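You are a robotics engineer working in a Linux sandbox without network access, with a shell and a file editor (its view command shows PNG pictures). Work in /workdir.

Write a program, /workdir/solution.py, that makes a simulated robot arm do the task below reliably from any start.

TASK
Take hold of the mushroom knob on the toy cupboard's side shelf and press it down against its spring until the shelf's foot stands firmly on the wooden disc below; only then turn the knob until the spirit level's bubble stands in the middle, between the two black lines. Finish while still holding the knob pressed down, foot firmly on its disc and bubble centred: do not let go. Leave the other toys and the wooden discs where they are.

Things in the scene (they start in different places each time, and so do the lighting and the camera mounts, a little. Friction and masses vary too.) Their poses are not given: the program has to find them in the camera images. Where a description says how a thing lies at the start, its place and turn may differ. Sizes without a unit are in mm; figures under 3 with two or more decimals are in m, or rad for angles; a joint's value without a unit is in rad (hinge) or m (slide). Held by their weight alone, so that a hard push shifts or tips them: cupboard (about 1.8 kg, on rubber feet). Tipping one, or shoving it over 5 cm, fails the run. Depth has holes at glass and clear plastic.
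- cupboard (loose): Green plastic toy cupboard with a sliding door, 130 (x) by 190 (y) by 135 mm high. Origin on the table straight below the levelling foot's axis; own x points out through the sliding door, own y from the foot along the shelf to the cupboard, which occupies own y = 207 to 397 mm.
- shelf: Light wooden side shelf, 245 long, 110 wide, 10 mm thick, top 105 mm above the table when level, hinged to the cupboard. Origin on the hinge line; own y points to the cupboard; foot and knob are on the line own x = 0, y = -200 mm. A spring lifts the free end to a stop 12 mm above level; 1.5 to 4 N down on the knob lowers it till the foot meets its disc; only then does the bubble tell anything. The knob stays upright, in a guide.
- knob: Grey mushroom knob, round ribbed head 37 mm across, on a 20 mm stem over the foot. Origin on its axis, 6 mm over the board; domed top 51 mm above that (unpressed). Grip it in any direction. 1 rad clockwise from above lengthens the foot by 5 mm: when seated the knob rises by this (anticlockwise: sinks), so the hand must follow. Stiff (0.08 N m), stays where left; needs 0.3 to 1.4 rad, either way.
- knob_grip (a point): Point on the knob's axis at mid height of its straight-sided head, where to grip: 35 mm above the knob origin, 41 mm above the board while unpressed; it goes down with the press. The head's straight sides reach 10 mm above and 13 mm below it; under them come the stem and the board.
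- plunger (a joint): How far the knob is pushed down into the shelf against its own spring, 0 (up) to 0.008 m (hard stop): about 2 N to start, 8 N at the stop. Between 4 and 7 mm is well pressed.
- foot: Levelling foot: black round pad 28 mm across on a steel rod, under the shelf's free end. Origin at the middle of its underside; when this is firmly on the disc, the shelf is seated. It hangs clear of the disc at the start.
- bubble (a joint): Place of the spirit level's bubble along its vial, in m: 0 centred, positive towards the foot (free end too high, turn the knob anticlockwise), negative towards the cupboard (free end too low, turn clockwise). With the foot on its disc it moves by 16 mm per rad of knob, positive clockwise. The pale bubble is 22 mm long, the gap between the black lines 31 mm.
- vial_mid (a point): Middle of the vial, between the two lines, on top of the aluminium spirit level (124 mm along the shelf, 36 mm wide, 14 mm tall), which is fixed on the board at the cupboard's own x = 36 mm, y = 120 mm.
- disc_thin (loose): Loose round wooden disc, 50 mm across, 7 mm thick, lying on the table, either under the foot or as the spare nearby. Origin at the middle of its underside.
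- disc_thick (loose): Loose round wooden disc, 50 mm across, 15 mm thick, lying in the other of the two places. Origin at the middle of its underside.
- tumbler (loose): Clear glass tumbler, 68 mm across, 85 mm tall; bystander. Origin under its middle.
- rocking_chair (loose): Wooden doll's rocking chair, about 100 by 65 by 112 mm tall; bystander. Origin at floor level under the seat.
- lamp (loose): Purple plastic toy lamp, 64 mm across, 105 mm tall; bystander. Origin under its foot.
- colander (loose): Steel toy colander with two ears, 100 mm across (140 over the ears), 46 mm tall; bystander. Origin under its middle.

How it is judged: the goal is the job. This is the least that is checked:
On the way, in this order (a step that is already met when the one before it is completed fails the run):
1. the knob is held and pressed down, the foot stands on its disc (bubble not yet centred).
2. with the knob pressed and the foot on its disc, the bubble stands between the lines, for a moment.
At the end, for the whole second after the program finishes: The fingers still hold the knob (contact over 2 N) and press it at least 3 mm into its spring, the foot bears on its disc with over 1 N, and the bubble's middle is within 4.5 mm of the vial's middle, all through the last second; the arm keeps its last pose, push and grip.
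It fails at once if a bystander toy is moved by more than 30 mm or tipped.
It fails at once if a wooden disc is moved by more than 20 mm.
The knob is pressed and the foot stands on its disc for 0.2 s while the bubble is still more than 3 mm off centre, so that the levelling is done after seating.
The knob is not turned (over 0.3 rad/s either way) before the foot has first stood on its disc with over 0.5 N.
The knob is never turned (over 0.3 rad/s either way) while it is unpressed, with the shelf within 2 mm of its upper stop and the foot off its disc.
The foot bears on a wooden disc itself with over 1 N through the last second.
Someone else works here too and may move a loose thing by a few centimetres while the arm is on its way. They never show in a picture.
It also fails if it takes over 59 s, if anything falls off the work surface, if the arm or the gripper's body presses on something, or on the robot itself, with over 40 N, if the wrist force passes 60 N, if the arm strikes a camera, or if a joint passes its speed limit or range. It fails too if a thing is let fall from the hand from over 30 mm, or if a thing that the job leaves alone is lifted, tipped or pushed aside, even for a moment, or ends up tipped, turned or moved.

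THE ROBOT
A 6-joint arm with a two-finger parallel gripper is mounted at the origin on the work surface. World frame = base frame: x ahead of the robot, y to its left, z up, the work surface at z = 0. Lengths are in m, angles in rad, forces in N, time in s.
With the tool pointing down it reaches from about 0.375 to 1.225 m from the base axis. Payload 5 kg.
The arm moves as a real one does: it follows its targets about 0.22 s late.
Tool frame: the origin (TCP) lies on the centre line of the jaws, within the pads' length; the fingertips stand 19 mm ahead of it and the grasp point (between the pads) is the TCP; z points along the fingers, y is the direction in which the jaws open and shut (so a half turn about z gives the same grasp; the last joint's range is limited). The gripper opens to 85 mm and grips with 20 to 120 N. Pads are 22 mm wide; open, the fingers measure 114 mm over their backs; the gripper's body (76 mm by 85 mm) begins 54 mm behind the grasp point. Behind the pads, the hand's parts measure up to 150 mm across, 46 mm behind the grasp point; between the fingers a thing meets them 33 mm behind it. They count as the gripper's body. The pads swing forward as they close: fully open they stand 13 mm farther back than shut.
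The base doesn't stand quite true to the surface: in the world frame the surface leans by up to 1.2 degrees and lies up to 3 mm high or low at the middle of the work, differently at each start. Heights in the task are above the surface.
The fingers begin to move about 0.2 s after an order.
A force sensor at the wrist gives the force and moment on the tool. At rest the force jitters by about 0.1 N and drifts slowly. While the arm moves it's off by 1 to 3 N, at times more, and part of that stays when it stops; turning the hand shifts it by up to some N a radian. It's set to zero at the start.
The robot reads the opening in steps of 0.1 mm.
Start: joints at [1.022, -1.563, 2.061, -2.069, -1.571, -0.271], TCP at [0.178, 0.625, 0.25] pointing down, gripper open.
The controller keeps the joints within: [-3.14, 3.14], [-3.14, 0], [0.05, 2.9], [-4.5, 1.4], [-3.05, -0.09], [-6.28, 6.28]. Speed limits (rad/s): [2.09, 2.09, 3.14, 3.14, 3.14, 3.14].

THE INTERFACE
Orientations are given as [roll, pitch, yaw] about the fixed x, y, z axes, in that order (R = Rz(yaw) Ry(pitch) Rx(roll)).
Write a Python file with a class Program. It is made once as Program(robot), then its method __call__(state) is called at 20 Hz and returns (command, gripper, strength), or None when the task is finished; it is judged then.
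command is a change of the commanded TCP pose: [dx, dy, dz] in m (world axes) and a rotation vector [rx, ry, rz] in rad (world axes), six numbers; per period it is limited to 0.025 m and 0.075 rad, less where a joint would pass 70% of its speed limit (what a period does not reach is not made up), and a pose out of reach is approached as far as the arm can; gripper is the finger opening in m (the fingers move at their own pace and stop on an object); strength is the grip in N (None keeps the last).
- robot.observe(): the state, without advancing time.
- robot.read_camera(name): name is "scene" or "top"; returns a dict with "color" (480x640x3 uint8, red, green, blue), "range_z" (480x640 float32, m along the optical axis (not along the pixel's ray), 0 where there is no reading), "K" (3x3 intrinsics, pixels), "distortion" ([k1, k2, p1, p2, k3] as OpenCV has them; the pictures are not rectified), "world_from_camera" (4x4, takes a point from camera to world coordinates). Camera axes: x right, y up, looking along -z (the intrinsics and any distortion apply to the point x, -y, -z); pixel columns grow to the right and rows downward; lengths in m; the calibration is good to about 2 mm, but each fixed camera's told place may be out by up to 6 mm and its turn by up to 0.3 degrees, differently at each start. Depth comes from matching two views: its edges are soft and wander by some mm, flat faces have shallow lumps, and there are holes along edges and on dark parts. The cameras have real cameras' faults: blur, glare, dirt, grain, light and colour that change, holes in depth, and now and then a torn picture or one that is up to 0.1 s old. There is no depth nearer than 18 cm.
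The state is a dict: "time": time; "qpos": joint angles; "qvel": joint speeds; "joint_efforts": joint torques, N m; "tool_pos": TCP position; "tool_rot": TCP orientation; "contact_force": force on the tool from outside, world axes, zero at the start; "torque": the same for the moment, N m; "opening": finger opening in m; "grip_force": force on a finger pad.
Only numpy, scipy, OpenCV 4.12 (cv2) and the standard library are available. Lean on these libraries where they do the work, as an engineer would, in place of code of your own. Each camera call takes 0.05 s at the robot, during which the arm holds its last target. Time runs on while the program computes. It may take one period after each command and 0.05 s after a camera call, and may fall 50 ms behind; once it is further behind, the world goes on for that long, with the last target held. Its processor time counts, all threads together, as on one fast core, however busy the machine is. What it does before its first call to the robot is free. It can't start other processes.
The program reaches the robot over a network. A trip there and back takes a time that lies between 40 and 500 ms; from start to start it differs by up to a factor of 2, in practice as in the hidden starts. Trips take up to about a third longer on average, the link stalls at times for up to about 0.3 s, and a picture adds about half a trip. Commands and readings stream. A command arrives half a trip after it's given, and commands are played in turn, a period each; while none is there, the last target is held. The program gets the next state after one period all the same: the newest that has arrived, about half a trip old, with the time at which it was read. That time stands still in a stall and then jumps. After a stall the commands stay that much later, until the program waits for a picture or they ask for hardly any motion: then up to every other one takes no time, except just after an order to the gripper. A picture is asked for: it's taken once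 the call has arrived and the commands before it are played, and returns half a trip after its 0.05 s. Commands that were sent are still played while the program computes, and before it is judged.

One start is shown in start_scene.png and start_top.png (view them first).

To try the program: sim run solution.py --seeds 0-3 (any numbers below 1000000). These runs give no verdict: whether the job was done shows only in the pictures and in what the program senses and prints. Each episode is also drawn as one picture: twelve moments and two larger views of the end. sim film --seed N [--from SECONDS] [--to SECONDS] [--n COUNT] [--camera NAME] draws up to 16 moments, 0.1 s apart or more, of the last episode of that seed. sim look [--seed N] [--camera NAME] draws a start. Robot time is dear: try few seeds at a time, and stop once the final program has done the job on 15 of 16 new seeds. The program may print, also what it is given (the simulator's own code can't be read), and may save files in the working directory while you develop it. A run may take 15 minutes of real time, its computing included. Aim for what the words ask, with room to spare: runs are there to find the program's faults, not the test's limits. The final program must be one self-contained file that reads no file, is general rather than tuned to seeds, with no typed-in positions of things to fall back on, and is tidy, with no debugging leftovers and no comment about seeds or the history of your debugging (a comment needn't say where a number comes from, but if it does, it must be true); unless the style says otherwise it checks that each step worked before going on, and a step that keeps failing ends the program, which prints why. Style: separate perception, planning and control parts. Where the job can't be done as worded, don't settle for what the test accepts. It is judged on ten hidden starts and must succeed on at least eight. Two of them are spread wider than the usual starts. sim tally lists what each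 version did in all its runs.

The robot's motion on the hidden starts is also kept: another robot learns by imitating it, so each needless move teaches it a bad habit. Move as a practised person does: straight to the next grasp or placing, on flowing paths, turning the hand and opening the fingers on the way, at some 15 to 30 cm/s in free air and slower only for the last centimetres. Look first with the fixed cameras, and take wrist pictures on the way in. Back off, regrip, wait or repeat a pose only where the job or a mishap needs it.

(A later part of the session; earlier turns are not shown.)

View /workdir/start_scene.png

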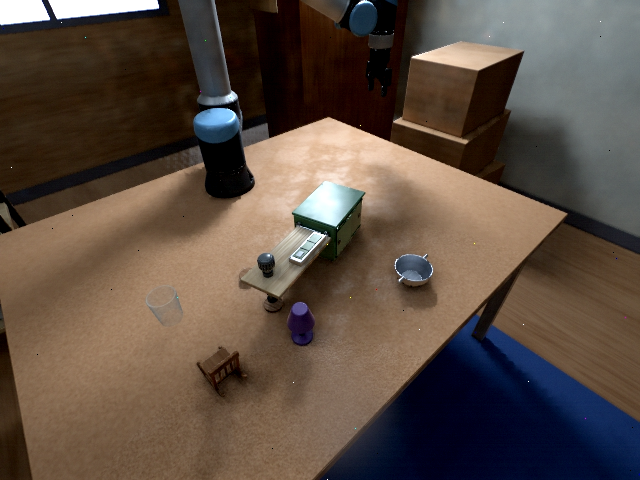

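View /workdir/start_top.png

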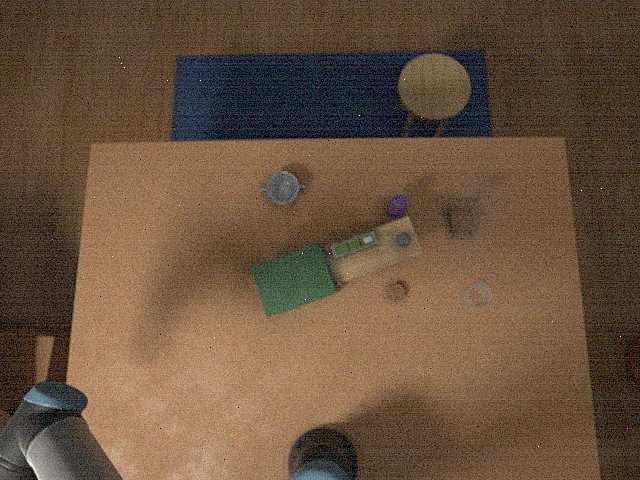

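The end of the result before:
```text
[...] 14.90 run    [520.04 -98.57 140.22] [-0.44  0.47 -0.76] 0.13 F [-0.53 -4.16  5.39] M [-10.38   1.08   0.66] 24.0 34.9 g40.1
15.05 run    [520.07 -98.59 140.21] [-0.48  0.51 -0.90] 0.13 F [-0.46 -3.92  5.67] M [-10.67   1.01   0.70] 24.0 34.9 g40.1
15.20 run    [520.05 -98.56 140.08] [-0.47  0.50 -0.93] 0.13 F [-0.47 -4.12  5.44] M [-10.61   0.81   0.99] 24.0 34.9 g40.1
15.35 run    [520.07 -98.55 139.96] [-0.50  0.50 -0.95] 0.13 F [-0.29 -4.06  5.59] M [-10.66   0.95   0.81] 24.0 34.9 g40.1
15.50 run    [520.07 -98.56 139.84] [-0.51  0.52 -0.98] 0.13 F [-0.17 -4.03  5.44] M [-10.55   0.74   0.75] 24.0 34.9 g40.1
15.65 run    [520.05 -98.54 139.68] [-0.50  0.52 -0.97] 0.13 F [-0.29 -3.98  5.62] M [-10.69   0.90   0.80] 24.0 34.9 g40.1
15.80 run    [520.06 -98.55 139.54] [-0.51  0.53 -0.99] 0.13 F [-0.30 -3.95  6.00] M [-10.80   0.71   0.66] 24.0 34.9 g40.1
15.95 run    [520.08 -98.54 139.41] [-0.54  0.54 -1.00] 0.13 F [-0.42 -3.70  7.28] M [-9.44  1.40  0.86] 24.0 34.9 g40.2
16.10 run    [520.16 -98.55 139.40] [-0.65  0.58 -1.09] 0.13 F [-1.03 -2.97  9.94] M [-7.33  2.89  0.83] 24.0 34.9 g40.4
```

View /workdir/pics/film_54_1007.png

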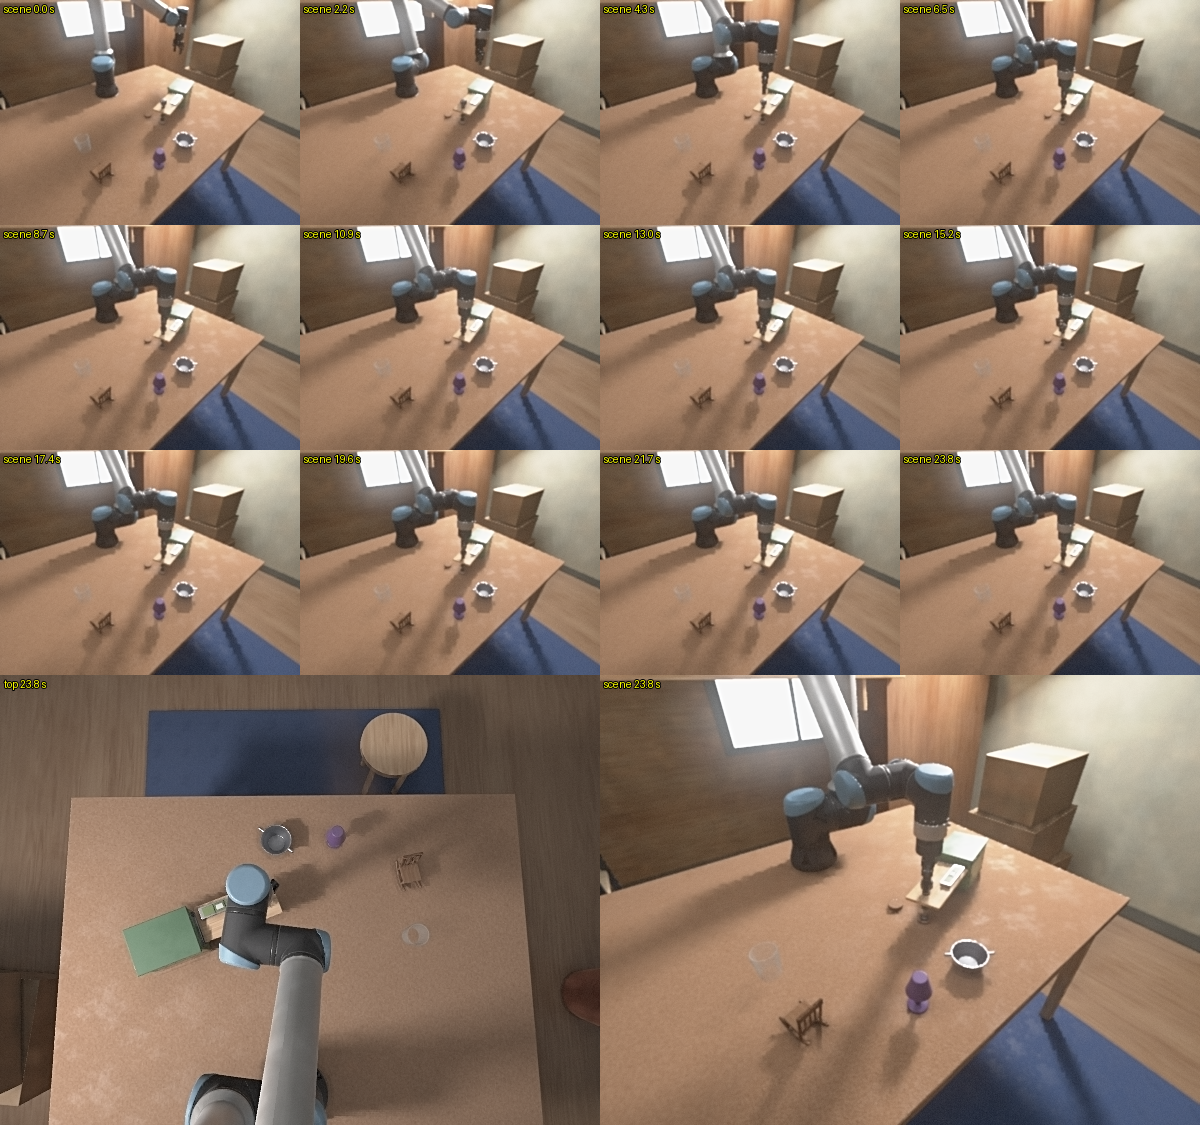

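```bash
cd /workdir && sim run solution.py --seeds 1008-1015 2>&1 | tail -120
```

```bash
cd /workdir && cat solution.py
```

```text
seed 1008: ran (13.74 s, 0.36 s of it while the program computed)
  peaks (forces smoothed over 0.04 s; joint_speed as a share of its limit): {'wrist_N': 6.86, 'joint_speed': 0.32}
  printed:
    Seated, with the bubble at +12.5 mm.
    Turned +0.78 rad: bubble at +0.0 mm.
    Done: holding the knob down with 5.4 N.
seed 1009: ran (15.36 s, 0.24 s of it while the program computed)
  peaks (forces smoothed over 0.04 s; joint_speed as a share of its limit): {'wrist_N': 7.28, 'joint_speed': 0.25}
  printed:
    Seated, with the bubble at -16.0 mm.
    Turned -1.00 rad: bubble at +0.2 mm.
    Done: holding the knob down with 5.4 N.
seed 1010: ran (13.63 s, 0.08 s of it while the program computed)
  peaks (forces smoothed over 0.04 s; joint_speed as a share of its limit): {'wrist_N': 7.36, 'joint_speed': 0.28}
  printed:
    Seated, with the bubble at +15.0 mm.
    Turned +0.93 rad: bubble at -0.0 mm.
    Done: holding the knob down with 5.1 N.
seed 1011: ran (14.6 s, 0.35 s of it while the program computed)
  peaks (forces smoothed over 0.04 s; joint_speed as a share of its limit): {'wrist_N': 6.58, 'joint_speed': 0.23}
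  printed:
    Stopped: the bubble cannot be made out.
seed 1012: ran (14.29 s)
  peaks (forces smoothed over 0.04 s; joint_speed as a share of its limit): {'wrist_N': 7.09, 'joint_speed': 0.3}
  printed:
    Seated, with the bubble at -9.3 mm.
    Turned -0.58 rad: bubble at -0.3 mm.
    Done: holding the knob down with 5.4 N.
seed 1013: ran (15.74 s)
  peaks (forces smoothed over 0.04 s; joint_speed as a share of its limit): {'wrist_N': 7.28, 'joint_speed': 0.35}
  printed:
    Seated, with the bubble at -10.4 mm.
    Turned -0.65 rad: bubble at +0.1 mm.
    Done: holding the knob down with 5.6 N.
seed 1014: ran (13.86 s, 0.09 s of it while the program computed)
  peaks (forces smoothed over 0.04 s; joint_speed as a share of its limit): {'wrist_N': 6.56, 'joint_speed': 0.25}
  printed:
    Stopped: the vial is not in view.
seed 1015: ran (15.03 s, 0.09 s of it while the program computed)
  peaks (forces smoothed over 0.04 s; joint_speed as a share of its limit): {'wrist_N': 6.98, 'joint_speed': 0.24}
  printed:
    Seated, with the bubble at -10.9 mm.
    Turned -0.68 rad: bubble at +0.2 mm.
    Done: holding the knob down with 5.7 N.
seed 1008 drawn, picture: /workdir/pics/film_64_1008.png
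seed 1009 drawn, picture: /workdir/pics/film_64_1009.png
seed 1010 drawn, picture: /workdir/pics/film_64_1010.png
seed 1011 drawn, picture: /workdir/pics/film_64_1011.png
seed 1012 drawn, picture: /workdir/pics/film_64_1012.png
seed 1013 drawn, picture: /workdir/pics/film_64_1013.png
seed 1014 drawn, picture: /workdir/pics/film_64_1014.png
seed 1015 drawn, picture: /workdir/pics/film_64_1015.png
8 run
```

```text
"""Seat the toy cupboard's side shelf on its disc and level it with the knob.

Both fixed cameras find the knob. The hand comes down with its jaws along the scene
camera's line of sight: that keeps the spirit level in view, the camera centres the hand
across the jaws, and touch centres it along them. The knob is then pressed by force, with
a light lean that keeps the cupboard flat on its feet, and turned, the hand following the
screw, until the camera shows the bubble centred.
"""
from dataclasses import dataclass

import cv2
import numpy as np
from scipy.ndimage import gaussian_filter1d, grey_closing
from scipy.spatial.transform import Rotation

cv2.setNumThreads(1)

PERIOD = 0.05

# The toy, in the cupboard's own frame (m, rad, N).
CUPBOARD_TOP = 0.135
BOARD_TOP = 0.105
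HINGE_Y = 0.200
SHELF_LIFT = 0.012              # height of the released shelf above level, at the knob
GRIP_HEIGHT = BOARD_TOP + SHELF_LIFT + 0.041
KNOB_RADIUS = 0.0185
VIAL_X, VIAL_Y, LEVEL_HEIGHT = 0.036, 0.120, 0.014
SCREW_PITCH = 0.005             # knob rise per rad clockwise
BUBBLE_PER_RAD = 0.016
SPRING_PRELOAD, SPRING_RATE = 2.0, 750.0

# The spirit level's face, in mm.
VIAL_HALF_WIDTH, BUBBLE_HALF_LENGTH, LINE_PLACE = 13, 11, 17
VIAL_SLACK = 9                  # how far the vial may lie from where it is expected
BUBBLE_RELIEF = 0.0015          # apparent height (m) of the bubble over the lines, for parallax

# The hand.
# A finger seen edge on, as sections: from and to behind the TCP, outside the pad, half width.
FINGER_SECTIONS = ((-0.006, 0.008, 0.004, 0.0105), (0.028, 0.038, 0.010, 0.0135),
                   (0.045, 0.055, 0.010, 0.0115), (0.064, 0.074, 0.010, 0.016))
SENSOR_LEVER = 0.29             # from the wrist sensor to the TCP


class Failure(Exception):
    """A step did not work; the text says why."""


def unit(v):
    return v / np.linalg.norm(v)


def grid(*axes):
    """All combinations of the given values, one per row."""
    return np.stack(np.meshgrid(*axes, indexing="ij"), -1).reshape(-1, len(axes))


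def span(reach, step):
    return np.arange(-reach, reach + step / 2, step)


# ---------------------------------------------------------------------------- perception

class View:
    """One colour and depth picture with its camera model."""

    def __init__(self, frame):
        self.rgb = frame["color"].astype(np.float32)
        self.depth = frame["range_z"]
        self.K = np.asarray(frame["K"], float)
        self.distortion = np.asarray(frame["distortion"], float)
        pose = np.asarray(frame["world_from_camera"], float)
        self.axes = pose[:3, :3] * [1, -1, -1]
        self.eye = pose[:3, 3]

    def range_of(self, points):
        return (points - self.eye) @ self.axes[:, 2]

    def project(self, points):
        """Pixels of world points (much cheaper than cv2.projectPoints, which adds Jacobians)."""
        p = (points - self.eye) @ self.axes
        x, y = p[..., 0] / p[..., 2], p[..., 1] / p[..., 2]
        k1, k2, p1, p2, k3 = self.distortion
        r2 = x * x + y * y
        radial = 1 + r2 * (k1 + r2 * (k2 + r2 * k3))
        u = x * radial + 2 * p1 * x * y + p2 * (r2 + 2 * x * x)
        v = y * radial + 2 * p2 * x * y + p1 * (r2 + 2 * y * y)
        return np.stack([self.K[0, 0] * u + self.K[0, 2], self.K[1, 1] * v + self.K[1, 2]], -1)

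    def rays(self, pixels):
        pixels = np.asarray(pixels, float).reshape(-1, 1, 2)
        xy = cv2.undistortPoints(pixels, self.K, self.distortion)[:, 0]
        return np.c_[xy, np.ones(len(xy))] @ self.axes.T

    def cloud(self, step=3):
        """Depth points low over the work surface in front of the robot."""
        v, u = (step * i for i in np.nonzero(self.depth[::step, ::step] > 0))
        p = self.eye + self.rays(np.c_[u, v]) * self.depth[v, u][:, None]
        return p[(p[:, 0] > 0.15) & (p[:, 0] < 1.0) & (abs(p[:, 1]) < 0.6) & (abs(p[:, 2] - 0.08) < 0.12)]


def sample(image, pixels, mode=cv2.INTER_LINEAR):
    return cv2.remap(image, pixels.astype(np.float32), None, mode)


@dataclass
class Cupboard:
    """The cupboard's pose as one camera sees it. table holds a, b, c of z = a x + b y + c."""
    table: np.ndarray
    xy: np.ndarray
    yaw: float

    @property
    def up(self):
        return unit(np.r_[-self.table[:2], 1.0])

    @property
    def along(self):
        """Direction from the foot along the shelf to the cupboard."""
        return self.to_world(np.array([0.0, 1.0, 0.0])) - self.to_world(np.zeros(3))

    @property
    def grip(self):
        return self.to_world(np.array([0.0, 0.0, GRIP_HEIGHT]))

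    @property
    def vial(self):
        return self.to_world(np.array([VIAL_X, VIAL_Y, BOARD_TOP + LEVEL_HEIGHT]))

    def to_world(self, points):
        x_axis = np.array([np.cos(self.yaw), np.sin(self.yaw)])
        x_axis = unit(np.r_[x_axis, x_axis @ self.table[:2]])
        origin = np.r_[self.xy, self.xy @ self.table[:2] + self.table[2]]
        return origin + points @ np.array([x_axis, np.cross(self.up, x_axis), self.up])


def board_height(y, lift):
    return BOARD_TOP + lift * (1 - y / HINGE_Y)


def fit_table(points):
    design = np.c_[points[:, :2], np.ones(len(points))]
    plane = np.zeros(3)
    for tolerance in (0.03, 0.012, 0.007, 0.005):
        near = abs(points[:, 2] - design @ plane) < tolerance
        if near.sum() < 200:
            raise Failure("the table is not in the depth picture")
        plane = np.linalg.lstsq(design[near], points[near, 2], rcond=None)[0]
    return plane


def guess_cupboard(points, table):
    """Rough pose from the largest raised patch, whose higher end is the cupboard."""
    height = points[:, 2] - points[:, :2] @ table[:2] - table[2]
    raised = (height > 0.097) & (height < 0.145)
    xy, height = points[raised, :2], height[raised]
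    if len(xy) < 100:
        raise Failure("nothing as tall as the cupboard is in view")
    cells = ((xy - xy.min(0)) / 0.012).astype(int)
    occupied = np.zeros(cells.max(0) + 1, np.uint8)
    occupied[cells[:, 0], cells[:, 1]] = 1
    labels = cv2.connectedComponents(occupied)[1][cells[:, 0], cells[:, 1]]
    largest = labels == np.bincount(labels).argmax()
    xy, high = xy[largest], height[largest] > CUPBOARD_TOP - 0.007
    if min(high.sum(), (~high).sum()) < 20:
        raise Failure("no cupboard with a shelf is in view")
    box, shelf = np.median(xy[high], 0), np.median(xy[~high], 0)
    along = unit(box - shelf)
    return Cupboard(table, box - 0.30 * along, np.arctan2(-along[0], along[1]))


def top_faces():
    """Points on the cupboard's roof, the released board and the knob's dome."""
    roof = grid([-0.06, -0.05, 0.05, 0.06], np.linspace(0.213, 0.391, 8), [CUPBOARD_TOP])
    roof_ends = grid(span(0.04, 0.02), [0.215, 0.381, 0.391], [CUPBOARD_TOP])
    board = np.r_[grid([-0.05, -0.04], np.linspace(-0.04, 0.18, 10)),
                  grid([0.04, 0.05], np.linspace(-0.04, 0.045, 7)),
                  grid(span(0.03, 0.015), [-0.04, -0.03])]
    board = np.c_[board, board_height(board[:, 1], SHELF_LIFT)]
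    dome = grid(span(0.009, 0.006), span(0.009, 0.006), [GRIP_HEIGHT + 0.013])
    return np.r_[roof, roof_ends, board, dome]


TOP_FACES = top_faces()
DEPTH_PULL = 0.011
DEPTH_TOLERANCE = 0.015         # how far the depth fit may be from the true place


def fit_cupboard(view, guess):
    """Search round a guess for the pose whose top faces agree best with the depth picture."""
    pose = np.r_[guess.xy, guess.yaw]
    for reach, step, turn, turn_step in ((0.075, 0.015, 0.36, 0.09), (0.015, 0.005, 0.09, 0.03),
                                         (0.004, 0.002, 0.03, 0.01)):
        shifts = grid(span(reach, step), span(reach, step))
        offsets = np.c_[shifts, shifts @ guess.table[:2]][:, None]
        trials = []
        for yaw in pose[2] + span(turn, turn_step):
            points = Cupboard(guess.table, pose[:2], yaw).to_world(TOP_FACES) + offsets
            seen = sample(view.depth, view.project(points), cv2.INTER_NEAREST)
            gap = seen - view.range_of(points)
            # A hidden point tells nothing; seeing through a point speaks against the pose.
            votes = np.exp(-(gap / 0.012) ** 2) - np.clip(gap / 0.03, 0, 1)
            scores = np.where(seen > 0, votes, 0).mean(1)
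            trials.append((scores.max(), *(pose[:2] + shifts[scores.argmax()]), yaw))
        score, *pose = max(trials)
    if score < 0.3:
        raise Failure("the cupboard does not match the depth picture")
    # Seen aslant, the soft depth edges draw the fit towards the camera.
    drawn = DEPTH_PULL * unit(view.eye - guess.grip)[:2]
    return Cupboard(guess.table, pose[:2] - drawn, pose[2])


def edge_scores(feature, pixels, normals):
    """Mean rise of a feature across each trial outline; the root keeps strong edges from ruling."""
    rise = sample(feature, pixels + normals) - sample(feature, pixels - normals)
    return (np.sign(rise) * np.sqrt(abs(rise))).mean(1)


def fit_knob(view, cupboard):
    """Sharpen the pose by matching the grey head's outline against the wood behind it."""
    angles = np.linspace(0, 2 * np.pi, 48, endpoint=False)
    rings = [np.c_[radius * np.cos(angles), radius * np.sin(angles), np.full(48, GRIP_HEIGHT + z)]
             for radius, z in ((KNOB_RADIUS - 0.001, -0.013), (KNOB_RADIUS - 0.0005, 0.009), (0.010, 0.014))]
    head = view.project(cupboard.to_world(np.vstack(rings)))
    normals = np.c_[np.cos(angles), np.sin(angles)]
    outline = head[(head @ normals.T).argmax(0)]
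    warmth = cv2.GaussianBlur(view.rgb[..., 0] - 0.7 * view.rgb[..., 2], (0, 0), 0.7)
    shift = np.zeros(2)
    for reach, step in ((6, 0.75), (0.8, 0.1)):
        shifts = shift + grid(span(reach, step), span(reach, step))
        scores = edge_scores(warmth, outline + shifts[:, None], normals)
        shift = shifts[scores.argmax()]
    if scores.max() < 1.5:
        raise Failure("the knob's outline is not visible")
    ray = view.rays(view.project(cupboard.grip) + shift)[0]
    grip = view.eye + ray * ((cupboard.grip - view.eye) @ cupboard.up) / (ray @ cupboard.up)
    if np.linalg.norm(grip - cupboard.grip) > DEPTH_TOLERANCE:
        raise Failure("the knob's outline is not where the depth picture puts it")
    return Cupboard(cupboard.table, cupboard.xy + (grip - cupboard.grip)[:2], cupboard.yaw)


def locate(view, hint=None):
    """The cupboard's pose in one view, starting from another camera's result if there is one."""
    points = view.cloud()
    table = fit_table(points[::3])
    guess = Cupboard(table, hint.xy, hint.yaw) if hint else guess_cupboard(points, table)
    return fit_knob(view, fit_cupboard(view, guess))


def hand_offset(view, tcp, rotation, opening):
    """How far along the hand's x axis its near finger appears from where it is; None if unclear."""
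    across, jaws, ahead = rotation.as_matrix().T
    outward = jaws * np.sign(jaws @ (view.eye - tcp))
    edges = [(tcp + (opening / 2 + outside) * outward - back * ahead, half)
             for first, last, outside, half in FINGER_SECTIONS for back in np.linspace(first, last, 6)]
    outline = np.array([centre + side * half * across for side in (-1, 1) for centre, half in edges])
    normals = np.repeat([-1, 1], len(edges))[:, None] * unit(view.project(tcp + 0.01 * across) - view.project(tcp))
    offsets = span(0.014, 0.0002)
    light = cv2.GaussianBlur(np.maximum(view.rgb[..., 0], view.rgb[..., 1]), (0, 0), 0.7)
    scores = edge_scores(light, view.project(outline + offsets[:, None, None] * across), normals)
    return offsets[scores.argmax()] if scores.max() > 1.5 else None


def vial_face(view, cupboard, lift, along):
    """The vial straightened out: colour and greenness, one row per mm across it."""
    across = span(VIAL_HALF_WIDTH + 4 + VIAL_SLACK, 1)
    x, y = np.meshgrid(VIAL_X + across / 1000, VIAL_Y - along / 1000, indexing="ij")
    points = cupboard.to_world(np.dstack([x, y, board_height(y, lift) + LEVEL_HEIGHT]))
    face = sample(view.rgb, view.project(points))
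    green = face @ np.float32([-0.65, 1, -0.35])
    rows = np.percentile(green[:, abs(along) < 42], 75, axis=1)
    window = np.where(abs(span(VIAL_HALF_WIDTH + 4, 1)) <= VIAL_HALF_WIDTH, 1.0, -1.0)
    first = np.correlate(rows, window).argmax() + 4
    inside = slice(first, first + 2 * VIAL_HALF_WIDTH + 1)
    return face[inside], green[inside], np.percentile(rows[inside], 75)


def find_bubble(view, cupboard, lift):
    """The bubble's place (m, positive towards the foot) and whether a finger covers a part of it.

    `lift` is roughly how far the shelf stands above level at the knob.
    """
    along, across = span(66, 0.5), span(VIAL_HALF_WIDTH, 1)
    line_gone = 17                  # samples; a closing this long wipes out a line
    face, green, full_green = vial_face(view, cupboard, lift, along)
    if full_green < 4:
        raise Failure("the vial is not in view")

    bright = face[..., 1]
    lineless = grey_closing(bright, size=(1, line_gone))
    clear = lineless[:, abs(along) <= 28].min(1) > 0.45 * np.median(bright[green > 0.7 * full_green])
    lane = clear & (abs(across) <= 6)
    if lane.sum() < 4:
        raise Failure("a finger hides the bubble")

    # The lines are wider than the bubble, so a part of each always shows.
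    darkness = gaussian_filter1d((lineless - bright)[clear & (abs(across) <= 11)].mean(0), 2)
    middles = span(VIAL_SLACK, 0.1)
    middle = middles[sum(np.interp(middles + side * LINE_PLACE, along, darkness) for side in (-1, 1)).argmax()]

    blue = face[lane, :, 2].mean(0)
    liquid = np.median(blue[abs(along - middle) < 45])
    slope = gaussian_filter1d(np.maximum(blue, liquid), 4, order=1)
    places = middle + span(39, 0.1)
    rise = np.interp(places - BUBBLE_HALF_LENGTH, along, slope)
    fall = -np.interp(places + BUBBLE_HALF_LENGTH, along, slope)
    sharpness = np.sqrt(np.maximum(rise, 0) * np.maximum(fall, 0))
    place = places[sharpness.argmax()]

    around = (along > min(place, middle) - 23) & (along < max(place, middle) + 23) & (abs(along - middle) < 44)
    flanks = grey_closing(green[lane].mean(0), size=line_gone)[around & (abs(along - place) > 19)]
    if sharpness.max() < 0.6 or flanks.min() < 0.3 * full_green:
        raise Failure("the bubble cannot be made out")
    sight = view.eye - cupboard.vial
    parallax = BUBBLE_RELIEF * (sight @ cupboard.along) / sight[2]
    return (place - middle) / 1000 - parallax, lane.sum() < 10


# ------------------------------------------------------------------------------ planning

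HOVER = 0.085                   # height over the grip point from which the knob is still seen
CRUISE_SPEED = 0.28


def grasp_rotation(up, sight, current):
    """Hand along the knob's axis, jaws along the line of sight, by the smaller turn."""
    jaws = unit(sight - up * (sight @ up))
    if jaws @ current.as_matrix()[:, 1] < 0:
        jaws = -jaws
    return Rotation.from_matrix(np.c_[np.cross(jaws, -up), jaws, -up])


def ease(duration):
    """Progress from 0 to 1, one value per period, starting and ending at rest."""
< truncated lines 334-385 >
...0.0048            # plunger travel aimed for; the knob meets a hard stop near 6 mm
MIN_PRESS_DEPTH = 0.004
PRESS_FORCE = SPRING_PRELOAD + SPRING_RATE * PRESS_DEPTH
BUBBLE_TOLERANCE = 0.0018
BLIND_TURN = 0.2                # largest turn whose result is trusted without seeing the bubble
ARM_STIFFNESS = 12000.0
SIDE_COMPLIANCE = 0.00025       # m/s of giving way per N of side load
LEAN_FORCE = 4.2                # push along the shelf; without it the shelf's spring lifts the cupboard's far feet


class Arm:
    """Motion and force primitives. Those that take time are generators of commands."""

    def __init__(self, state):
        self.history = [state]
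        self.fresh = True
        self.target = self.position
        self.target_rotation = self.rotation
        self.opening = state["opening"]
        self.lean = np.zeros(3)     # sideways force that the hand should put on the knob
        self.tare()

    def update(self, state):
        self.fresh = state["time"] > self.state["time"]
        if self.fresh:
            self.history = self.history[-9:] + [state]

    def mean(self, key, count):
        return np.mean([state[key] for state in self.history[-count:]], axis=0)

    @property
    def state(self):
        return self.history[-1]

    @property
    def position(self):
        return np.array(self.state["tool_pos"], float)

    @property
    def rotation(self):
        return Rotation.from_euler("xyz", self.state["tool_rot"])

    @property
    def up(self):
        return -self.target_rotation.as_matrix()[:, 2]

    def tare(self):
        self.force_zero = self.mean("contact_force", 5)
        self.torque_zero = self.mean("torque", 5)

    def push(self, count=3):
        """Force with which the hand presses down."""
        return (self.mean("contact_force", count) - self.force_zero) @ self.up

    def height(self, count=3):
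        return self.mean("tool_pos", count) @ self.up

    def side_load(self):
        """Sideways force on the fingers, from the moment, which drifts less than the force."""
        return np.cross(self.up, self.state["torque"] - self.torque_zero) / SENSOR_LEVER

    def leaning(self):
        return -self.side_load() @ unit(self.lean) > np.linalg.norm(self.lean) - 1.0

    def holds_knob(self):
        return self.state["grip_force"] > GRIP_STRENGTH / 2 and abs(self.state["opening"] - TOUCH_OPENING) < 0.004

    def step(self, position, rotation=None):
        rotation = self.target_rotation if rotation is None else rotation
        command = np.r_[position - self.target, (rotation * self.target_rotation.inv()).as_rotvec()]
        self.target, self.target_rotation = position, rotation
        return command, self.opening, GRIP_STRENGTH

    def yielding_step(self, rise=0.0, turn=0.0):
        """Move along and about the knob's axis, giving way to any side load but that of the lean."""
        excess = self.side_load() + self.lean
        size = np.linalg.norm(excess)
        give = excess * np.clip(size - 0.3, 0, 10) / max(size, 1e-6) * SIDE_COMPLIANCE * PERIOD * self.fresh
        return self.step(self.target + rise * self.up + give,
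                         Rotation.from_rotvec(turn * self.up) * self.target_rotation)

    def follow(self, path, rotation, opening):
        """Follow a path, turning the hand and setting the fingers on the way."""
        first_rotation, first_opening = self.target_rotation, self.opening
        turn = (rotation * first_rotation.inv()).as_rotvec()
        progress = np.r_[ease(0.8 * len(path) * PERIOD), np.ones(len(path))]
        for point, done in zip(path, progress):
            self.opening = first_opening + done * (opening - first_opening)
            yield self.step(point, Rotation.from_rotvec(turn * done) * first_rotation)

    def descend(self, goal):
        """Lower the open fingers round the knob."""
        self.tare()
        for point in descent_path(self.target, goal, self.up):
            if self.push() > 6:
                raise Failure("a finger met something on the way down")
            yield self.step(point)
        for done in ease(0.45):
            self.opening = APPROACH_OPENING + done * (FEEL_OPENING - APPROACH_OPENING)
            yield self.step(goal)

    def grip(self):
        """Close slowly; when one pad touches, shift so that the other meets the knob in place."""
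        jaws = self.target_rotation.as_matrix()[:, 1]
        shift = 0.0
        self.tare()
        while self.opening > TOUCH_OPENING - 0.006:
            load = self.side_load() @ jaws
            if abs(load) > 0.4 and self.state["grip_force"] > 0.1:
                shift = np.sign(load) * max(self.state["opening"] - TOUCH_OPENING, 0) / 2
                break
            if self.state["opening"] > TOUCH_OPENING + 0.012 and self.state["grip_force"] < 0.05:
                self.tare()
            self.opening -= FEEL_SPEED * PERIOD
            yield self.step(self.target)
        start, first_opening = self.target, self.opening
        for done in np.linspace(0, 1, 5 + int(abs(shift) / 0.001))[1:]:
            self.opening = first_opening + done ** 2 * min(TOUCH_OPENING - first_opening, 0)
            yield self.step(start + jaws * shift * (1 - (1 - done) ** 3))
        self.opening = TOUCH_OPENING - 0.012
        for _ in range(30):
            if self.holds_knob():
                return
            yield self.step(self.target)
        raise Failure("the fingers did not close on the knob")

    def press(self, force, lean, max_travel):
        """Press until the knob pushes back with the given force, building up the lean on the way.

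        The target leads the hand only by what the knob's spring would take up if the foot
        were already seated, so the lagging arm does not run into the hard stop.
        """
        floor = self.target @ self.up - max_travel
        speed, steady = 0.0, 0
        for count in range(160):
            self.lean = lean * min((count + 1) * PERIOD / 0.5, 1)
            missing = force - self.push()
            goal = self.height() - missing / SPRING_RATE - force / ARM_STIFFNESS
            speed = np.clip((goal - self.target @ self.up) / 0.12, max(speed - 0.004, -0.02), 0.004)
            steady = steady + self.fresh if abs(missing) < 0.5 else 0
            if steady >= 3:
                return
            if not self.holds_knob():
                raise Failure("the knob slipped from the fingers")
            if self.target @ self.up < floor:
                raise Failure("the foot did not meet its disc")
            yield self.yielding_step(speed * PERIOD)
        raise Failure("the pressing force did not settle")

    def screw(self, angle, deepen=0.0):
        """Turn the knob anticlockwise by an angle, sinking with its thread, and come to rest."""
        for share in np.diff(ease(0.5 + abs(angle) / 0.6), prepend=0):
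            if not self.holds_knob():
                raise Failure("the knob slipped from the fingers")
            relief = np.clip(self.push() - 10, 0, 10) * 0.0003 * PERIOD
            yield self.yielding_step(relief - share * (SCREW_PITCH * angle + deepen), share * angle)
        for count in range(30):
            if count >= 6 and (self.rotation * self.target_rotation.inv()).magnitude() < 0.01 and self.leaning():
                return
            yield self.yielding_step()

    def let_up(self, position, rotation):
        """Let the knob rise to where it was gripped, open, and only then turn the hand back."""
        self.lean = np.zeros(3)
        for rise in np.diff(ease(0.8), prepend=0) * ((position - self.target) @ self.up):
            yield self.yielding_step(rise)
        self.opening = FEEL_OPENING
        for _ in range(40):
            if self.state["opening"] > FEEL_OPENING - 0.003:
                break
            yield self.step(self.target)
        else:
            raise Failure("the fingers did not open")
        turn = (rotation * self.target_rotation.inv()).magnitude()
        path = bezier([self.target, position], ease(0.4 + turn / 1.2))
        yield from self.follow(np.r_[path, [position] * 8], rotation, FEEL_OPENING)


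# ---------------------------------------------------------------------------------- task

class Program:
    def __init__(self, robot):
        self.robot = robot
        self.arm = None
        self.steps = self.run()

    def __call__(self, state):
        if self.arm is None:
            self.arm = Arm(state)
        self.arm.update(state)
        try:
            return next(self.steps, None)
        except Failure as failure:
            print(f"Stopped: {failure}.")
            return None

    def look(self, cameras, interpret):
        """Try the cameras in turn until a picture can be interpreted."""
        for camera in cameras:
            view = View(self.robot.read_camera(camera))
            self.arm.update(self.robot.observe())
            try:
                return interpret(view, camera)
            except Failure as failure:
                reason = failure
        raise reason

    def run(self):
        arm = self.arm
        self.survey()
        yield from self.take_knob()
        for regrips in range(3):
            position, rotation, released = arm.target, arm.target_rotation, arm.height(1)
            yield from arm.press(PRESS_FORCE, LEAN_FORCE * self.cupboard.along, max_travel=0.032)
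            if (yield from self.level(released, turned_before=regrips > 0)):
                yield from self.hold(released)
                return
            if regrips < 2:
                print("The hand hides the bubble: taking a new grip.")
                yield from arm.let_up(position, rotation)
                yield from arm.grip()
        raise Failure("the hand keeps hiding the bubble")

    def survey(self):
        """Find the cupboard with both cameras; their mean evens out the errors of their mounts."""
        try:
            from_top = self.look(["top"] * 3, lambda view, _: locate(view))
        except Failure as failure:
            print(f"Going by the scene camera alone: {failure}.")
            from_top = None
        self.cupboard, self.eye = self.look(["scene"] * 4, lambda view, _: (locate(view, from_top), view.eye))
        if from_top is None or np.linalg.norm(from_top.grip - self.cupboard.grip) > 0.028:
            from_top = self.cupboard
        self.top_table, self.top_shift = from_top.table, from_top.xy - self.cupboard.xy
        self.up = unit(from_top.up + self.cupboard.up)
        self.correction = (from_top.grip - self.cupboard.grip) / 2

    def aim(self, view, _):
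        """Update the cupboard's pose from a picture with the hand over the knob.

        Returns the grip point, or None if the knob has been moved: it may then be behind a
        finger, so its outline is not trusted until the hand has followed.
        """
        arm = self.arm
        rough = fit_cupboard(view, self.cupboard)
        if np.linalg.norm(rough.xy - self.cupboard.xy) > DEPTH_TOLERANCE:
            self.cupboard = rough
            return None
        self.cupboard = fit_knob(view, rough)
        grip = self.cupboard.grip + self.correction
        offset = hand_offset(view, arm.position, arm.rotation, arm.state["opening"])
        if offset is None:
            return grip
        across = arm.rotation.as_matrix()[:, 0]
        return grip - across * (offset + self.correction @ across)

    def approach(self):
        """Go over the knob and look again, following it if it has been moved. Returns the grip point."""
        arm = self.arm
        for _ in range(5):
            rotation = grasp_rotation(self.up, self.eye - self.cupboard.grip, arm.target_rotation)
            hover = self.cupboard.grip + self.correction + HOVER * self.up
            distance = np.linalg.norm(hover - arm.target)
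            if distance > 0.15:
                path = flight_path(arm.target, hover, self.up)
            else:
                path = bezier([arm.target, hover], ease(0.4 + distance / 0.15))
            yield from arm.follow(np.r_[path, [hover] * 2], rotation, APPROACH_OPENING)
            grip = self.look(["scene"] * 5, self.aim)
            if grip is not None:
                return grip
        raise Failure("the knob is never where it was last seen")

    def take_knob(self, tries=3):
        arm = self.arm
        for left in reversed(range(tries)):
            grip = yield from self.approach()
            try:
                yield from arm.descend(grip)
                yield from arm.grip()
                return
            except Failure as failure:
                print(f"Missed the knob: {failure}.")
                arm.opening = APPROACH_OPENING
                path = bezier([arm.target, grip + HOVER * self.up], np.r_[np.zeros(6), ease(0.8)])
                yield from arm.follow(path, arm.target_rotation, APPROACH_OPENING)
                if not left:
                    raise

    def read_bubble(self, cameras, lift):
        poses = {"scene": self.cupboard,
                 "top": Cupboard(self.top_table, self.cupboard.xy + self.top_shift, self.cupboard.yaw)}
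        return self.look(cameras, lambda view, camera: find_bubble(view, poses[camera], lift))

    def level(self, released, turned_before):
        """Turn the pressed knob until the bubble is centred. Returns False if it is lost from view."""
        arm = self.arm
        lift = SHELF_LIFT + PRESS_DEPTH - (released - arm.height())
        bubble, _ = self.read_bubble(["scene", "top"] * 4, lift)
        print(f"Seated, with the bubble at {1000 * bubble:+.1f} mm.")
        if turned_before and abs(bubble) < BUBBLE_TOLERANCE:
            return True
        for _ in range(6):
            angle = centring_turn(bubble)
            yield from arm.screw(angle)
            lift -= SCREW_PITCH * angle
            try:
                bubble, covered = self.read_bubble(["scene", "top", "scene"], lift)
            except Failure:
                print(f"Turned {angle:+.2f} rad: bubble out of view.")
                return abs(angle) < BLIND_TURN
            print(f"Turned {angle:+.2f} rad: bubble at {1000 * bubble:+.1f} mm.")
            if covered:
                bubble /= 2         # such a reading is no surer than the turn, which aimed at zero
            if abs(bubble) < BUBBLE_TOLERANCE:
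                return True
        raise Failure("the bubble does not come to the middle")

    def hold(self, released):
        """Check the press: with the shelf level, the hand's travel gives its depth without the force sensor."""
        arm = self.arm
        depth = released - arm.height() - SHELF_LIFT
        if depth < MIN_PRESS_DEPTH:
            yield from arm.screw(0.0, deepen=min(PRESS_DEPTH - depth, 0.002))
        if not arm.holds_knob() or arm.push(5) < PRESS_FORCE - 1.5:
            raise Failure("the knob is no longer held firmly down")
        print(f"Done: holding the knob down with {arm.push(5):.1f} N.")
```

View /workdir/pics/film_64_1011.png

View /workdir/pics/film_64_1014.png

```bash
cd /workdir && sed -n 330,392p solution.py; echo ------; cat dev/wrap.py; echo -----; cat dev/t7.py; echo ----; cat dev/v7.py; ls data | wc -l; ls -t data | head -20
```

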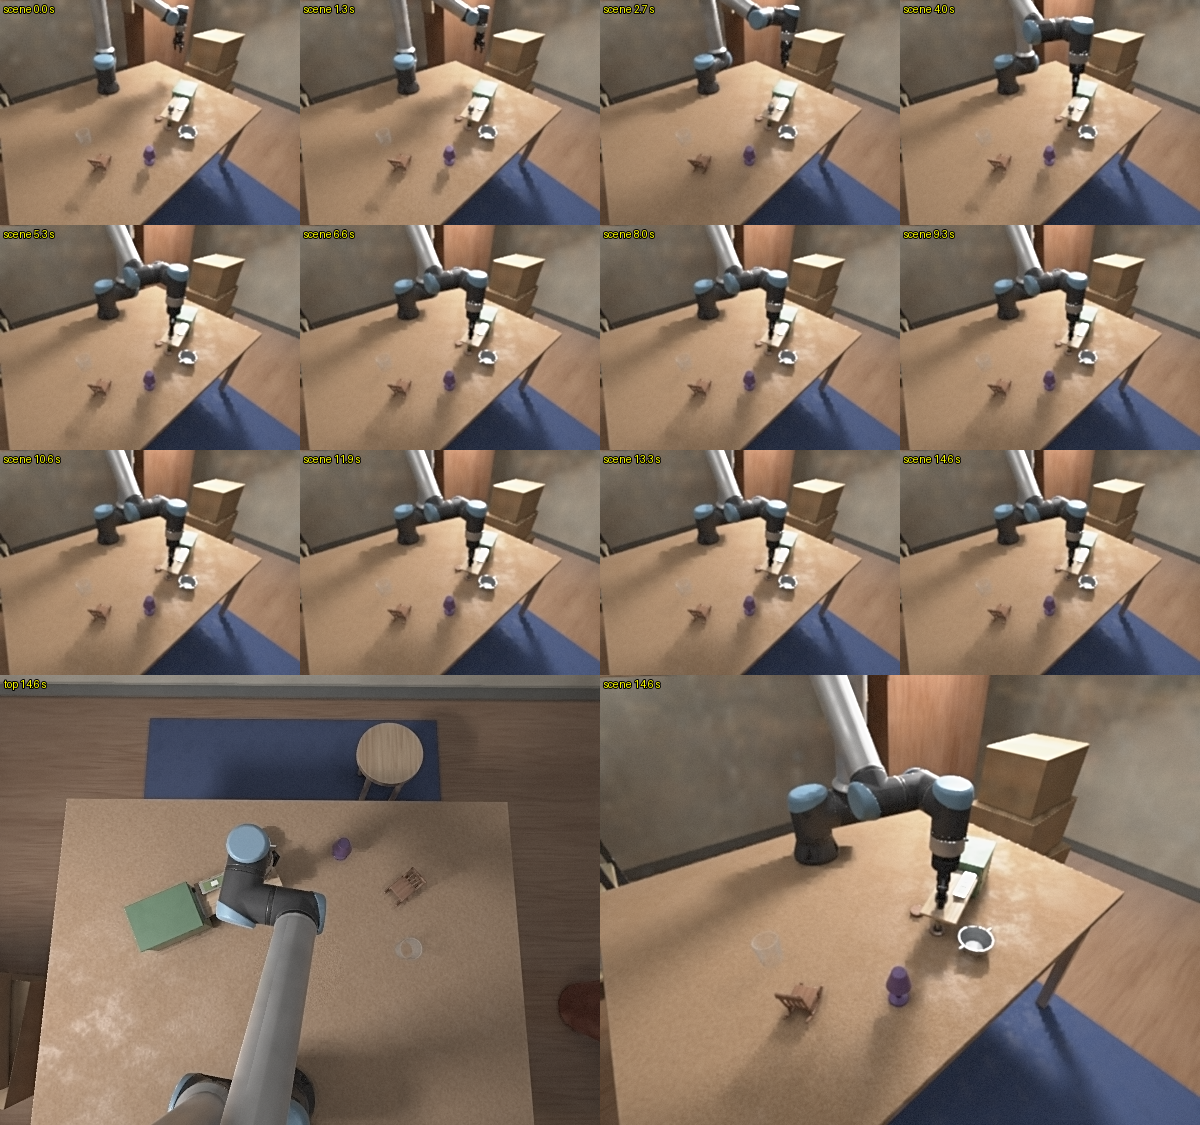

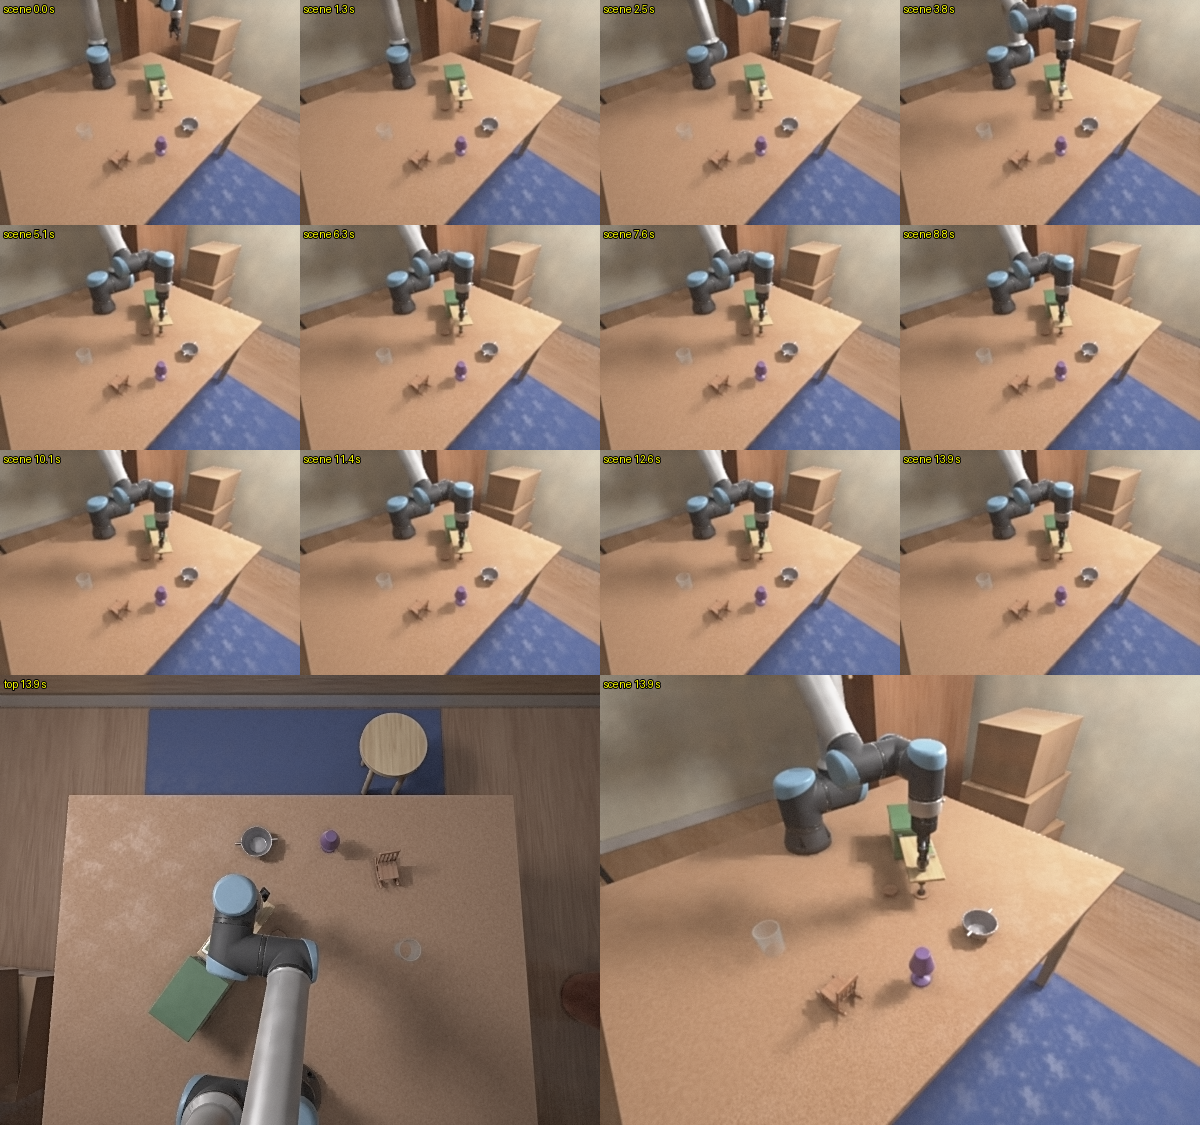

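```text


def ease(duration):
    """Progress from 0 to 1, one value per period, starting and ending at rest."""
    count = max(int(np.ceil(duration / PERIOD)), 1)
    return (1 - np.cos(np.pi * np.arange(1, count + 1) / count)) / 2


def cruise(length, ramp_up=0.5, ramp_down=0.9):
    """Distance covered by each period, at cruising speed between two smooth ramps."""
    duration = max(length / CRUISE_SPEED + (ramp_up + ramp_down) / 2, ramp_up + ramp_down)
    t = np.arange(PERIOD / 2, duration, PERIOD)
    speed = (np.sin(np.pi / 2 * np.minimum(t / ramp_up, 1))
             * np.sin(np.pi / 2 * np.minimum((duration - t) / ramp_down, 1))) ** 2
    return length * np.cumsum(speed) / speed.sum()


def bezier(controls, u):
    points = np.asarray(controls)[:, None]
    while len(points) > 1:
        points = points[:-1] * (1 - u[:, None]) + points[1:] * u[:, None]
    return points[0]


def flight_path(start, goal, up):
    """One low arc that bows away from the robot's base and arrives from above."""
    middle = (start + goal) / 2
    radius = (np.linalg.norm(start[:2]) + np.linalg.norm(goal[:2])) / 2
    middle[:2] = unit(middle[:2]) * radius
    above = goal + 0.05 * up
    middle[2] = above[2]
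    curve = bezier([start, middle, above, above, goal], np.linspace(0, 1, 300))
    distance = np.r_[0, np.cumsum(np.linalg.norm(np.diff(curve, axis=0), axis=1))]
    covered = cruise(distance[-1])
    return np.stack([np.interp(covered, distance, axis) for axis in curve.T], 1)


def descent_path(start, goal, up):
    """Down onto the knob, with the sideways correction done in the upper part."""
    above = goal + up * ((start - goal) @ up) * 0.6
    return bezier([start, above, (above + goal) / 2, goal], ease(0.85))


def centring_turn(bubble):
    """Anticlockwise turn of the knob that brings the bubble to the middle."""
    return np.clip(bubble / BUBBLE_PER_RAD, -1.5, 1.5)


# ------------------------------------------------------------------------------- control

GRIP_STRENGTH = 40.0
APPROACH_OPENING = 0.064
FEEL_OPENING = 0.052
FEEL_SPEED = 0.009
TOUCH_OPENING = 0.036           # opening at which both pads touch the head
PRESS_DEPTH = 0.0048            # plunger travel aimed for; the knob meets a hard stop near 6 mm
MIN_PRESS_DEPTH = 0.004
PRESS_FORCE = SPRING_PRELOAD + SPRING_RATE * PRESS_DEPTH
BUBBLE_TOLERANCE = 0.0018
BLIND_TURN = 0.2                # largest turn whose result is trusted without seeing the bubble
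ARM_STIFFNESS = 12000.0
SIDE_COMPLIANCE = 0.00025       # m/s of giving way per N of side load
LEAN_FORCE = 4.2                # push along the shelf; without it the shelf's spring lifts the cupboard's far feet
------

import pickle as _pk
PROBE=False
class _Rob:
    def __init__(s,r,o): s.r=r; s.o=o
    def observe(s): return s.r.observe()
    def read_camera(s,n):
        f=s.r.read_camera(n); s.o.fr.append(dict(f,name=n,tag=s.o.tag,st=s.r.observe())); return f
_P=Program
class Program(_P):
    def __init__(s,robot):
        s.fr=[]; s.log=[]; s.tag='start'
        _P.__init__(s,_Rob(robot,s))
    def aim(s,view,_):
        o=s.cupboard; g=_P.aim(s,view,_); c=s.cupboard; print('aim t=%.1f moved'%s.arm.state['time'],((c.grip-o.grip)*1e3).round(1),None if g is None else ((g-c.grip)*1e3).round(1),'corr',(s.correction*1e3).round(1),'yaw %.0f'%np.degrees(c.yaw),c.grip.round(3)); return g
    def read_bubble(s,c,lift):
        b=_P.read_bubble(s,c,lift); a=s.arm; print('   offset %.1f lean %.1f across %.1f'%(b[0]*1e3-3200*lift,-a.side_load()@s.cupboard.along,a.side_load()@np.cross(s.cupboard.along,a.up))); return b
    def run(s):
        yield from _P.run(s)
        print('DONE t=%.1f'%s.arm.state['time'])
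        if PROBE:
            s.tag='end'
            for n in ('top','scene','scene'): s.robot.read_camera(n)
            a=s.arm; z0=a.height(); f=a.push(); zl=z0
            while a.push(1)<9.5:
                zl=a.height(1); fl=a.push(2)
                yield a.yielding_step(-.00005)
            print('stop %.2f mm lower, force before %.1f'%((z0-zl)*1e3,fl))
    def __call__(s,st):
        c=_P.__call__(s,st)
        g=s.steps
        while getattr(g,'gi_yieldfrom',None) is not None: g=g.gi_yieldfrom
        s.tag=g.__name__
        s.log.append(dict(st,cmd=s.arm.target.copy(),op=s.arm.opening,tag=s.tag,side=s.arm.side_load(),push=s.arm.push(1)))
        if c is None:
            nm='/workdir/data/r%d.pkl'%int(s.fr[0]['world_from_camera'][0,3]*1e5)
            for t in ('grip','press','screw'):
                L=[l for l in s.log if l['tag']==t]
                if L: print(t,'%.1fs side max %.1f push %.1f..%.1f xy moved %.1f'%(L[-1]['time']-L[0]['time'],max(np.linalg.norm(l['side']) for l in L),min(l['push'] for l in L),max(l['push'] for l in L),1e3*np.linalg.norm(np.cross(L[-1]['tool_pos']-L[0]['tool_pos'],s.up))),end=' | ')
            print(len(s.fr),'pics',nm[14:]); _pk.dump((s.fr,s.log),open(nm,'wb'))
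        return c
-----
import sys; sys.path.insert(0,'.')
import pickle
D={}
exec(open('solution.py').read().replace("    if sharpness.max() < 0.6","    D.update(c=middle,sh=sharpness.max(),fl=flanks.min()/full_green,g=full_green,n=lane.sum(),raw=place-middle,ln=min(np.interp([middle-17,middle+17],along,darkness)))\n    if sharpness.max() < 0.6"))
rng=np.random.default_rng(0)
for p in sys.argv[1:]:
  fr,log=pickle.load(open(p,'rb')); k={'top':locate(View(fr[0]))}; k['scene']=locate(View(fr[1]),k['top'])
  z0=[l for l in log if l['tag']=='press'][0]['tool_pos'][2]; last=None;y0=None
  c=k['scene']; s=View(fr[1]).eye-c.vial; print(p[5:11],'factor %.2f'%(s@[np.sin(c.yaw),-np.cos(c.yaw),0]/s[2]))
  for f in fr:
    if f['tag'] not in('press','screw','end','hold','turn'): continue
    lift=.017-(z0-f['st']['tool_pos'][2]); y0=y0 or f['st']['tool_rot'][2]; th=f['st']['tool_rot'][2]-y0
    if last==(f['name'],round(th*30)): continue
    last=(f['name'],round(th*30)); v=View(f); c=k[f['name']]; bs=[]
    for i in range(8,-1,-1):
      D.clear()
      try: bs.append(find_bubble(v,Cupboard(c.table,c.xy+rng.uniform(-.003,.003,2)*(i>0),c.yaw+rng.uniform(-.025,.025)*(i>0)),lift)*1e3)
      except Failure: bs.append(np.nan)
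    ok=[b for b in bs if b==b] or [0]
    print('   ',f['name'].ljust(5),'th %5.2f b %5.1f  b+16th %5.1f spread %.1f fails %d'%(th,bs[-1],bs[-1]+16*th,np.ptp(ok),np.isnan(bs).sum()),' '.join('%s %.1f'%i for i in D.items()))
----
import sys; sys.path.insert(0,'.')
import pickle
src=open('solution.py').read().replace("    return offsets[scores","    S[:]=[outline,across,scores]\n    return offsets[scores")
S=[]; exec(src); ims=[]
for p in sys.argv[1:]:
    h=[f for f in pickle.load(open(p,'rb'))[0] if f['tag']=='follow'][-1]; v=View(h); st=h['st']
    o=hand_offset(v,st['tool_pos'],Rotation.from_euler('xyz',st['tool_rot']),st['opening'])
    u0=v.project(st['tool_pos']).astype(int)-[38,65]
    im=h['color'][u0[1]:u0[1]+105,u0[0]:u0[0]+76,::-1]; im=cv2.resize(((im/im.max())**.6*255).astype(np.uint8),None,fx=5,fy=5,interpolation=cv2.INTER_CUBIC)
    for q in (v.project(S[0]+o*S[1])-u0+.5)*5: cv2.circle(im,tuple(q.astype(int).tolist()),1,(0,255,0),-1)
    cv2.polylines(im,[np.c_[np.arange(len(S[2]))*2,520-S[2]*12].astype(np.int32)],False,(255,0,0),1)
    cv2.putText(im,'%s %.1f %.1f'%(p[5:],o*1e3,S[2].max()),(5,20),0,.6,(255,255,0),2); ims.append(im)
while len(ims)%5: ims.append(im*0)
cv2.imwrite('dev/v.png',np.vstack([np.hstack(ims[i:i+5]) for i in range(0,len(ims),5)]))
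25
r42349.pkl
r39706.pkl
r43574.pkl
r43697.pkl
r41380.pkl
r42171.pkl
r40788.pkl
r40601.pkl
r43855.pkl
r38515.pkl
r41756.pkl
r43928.pkl
r42683.pkl
r44102.pkl
r37769.pkl
r40540.pkl
r38687.pkl
r44541.pkl
r38831.pkl
r40916.pkl
```

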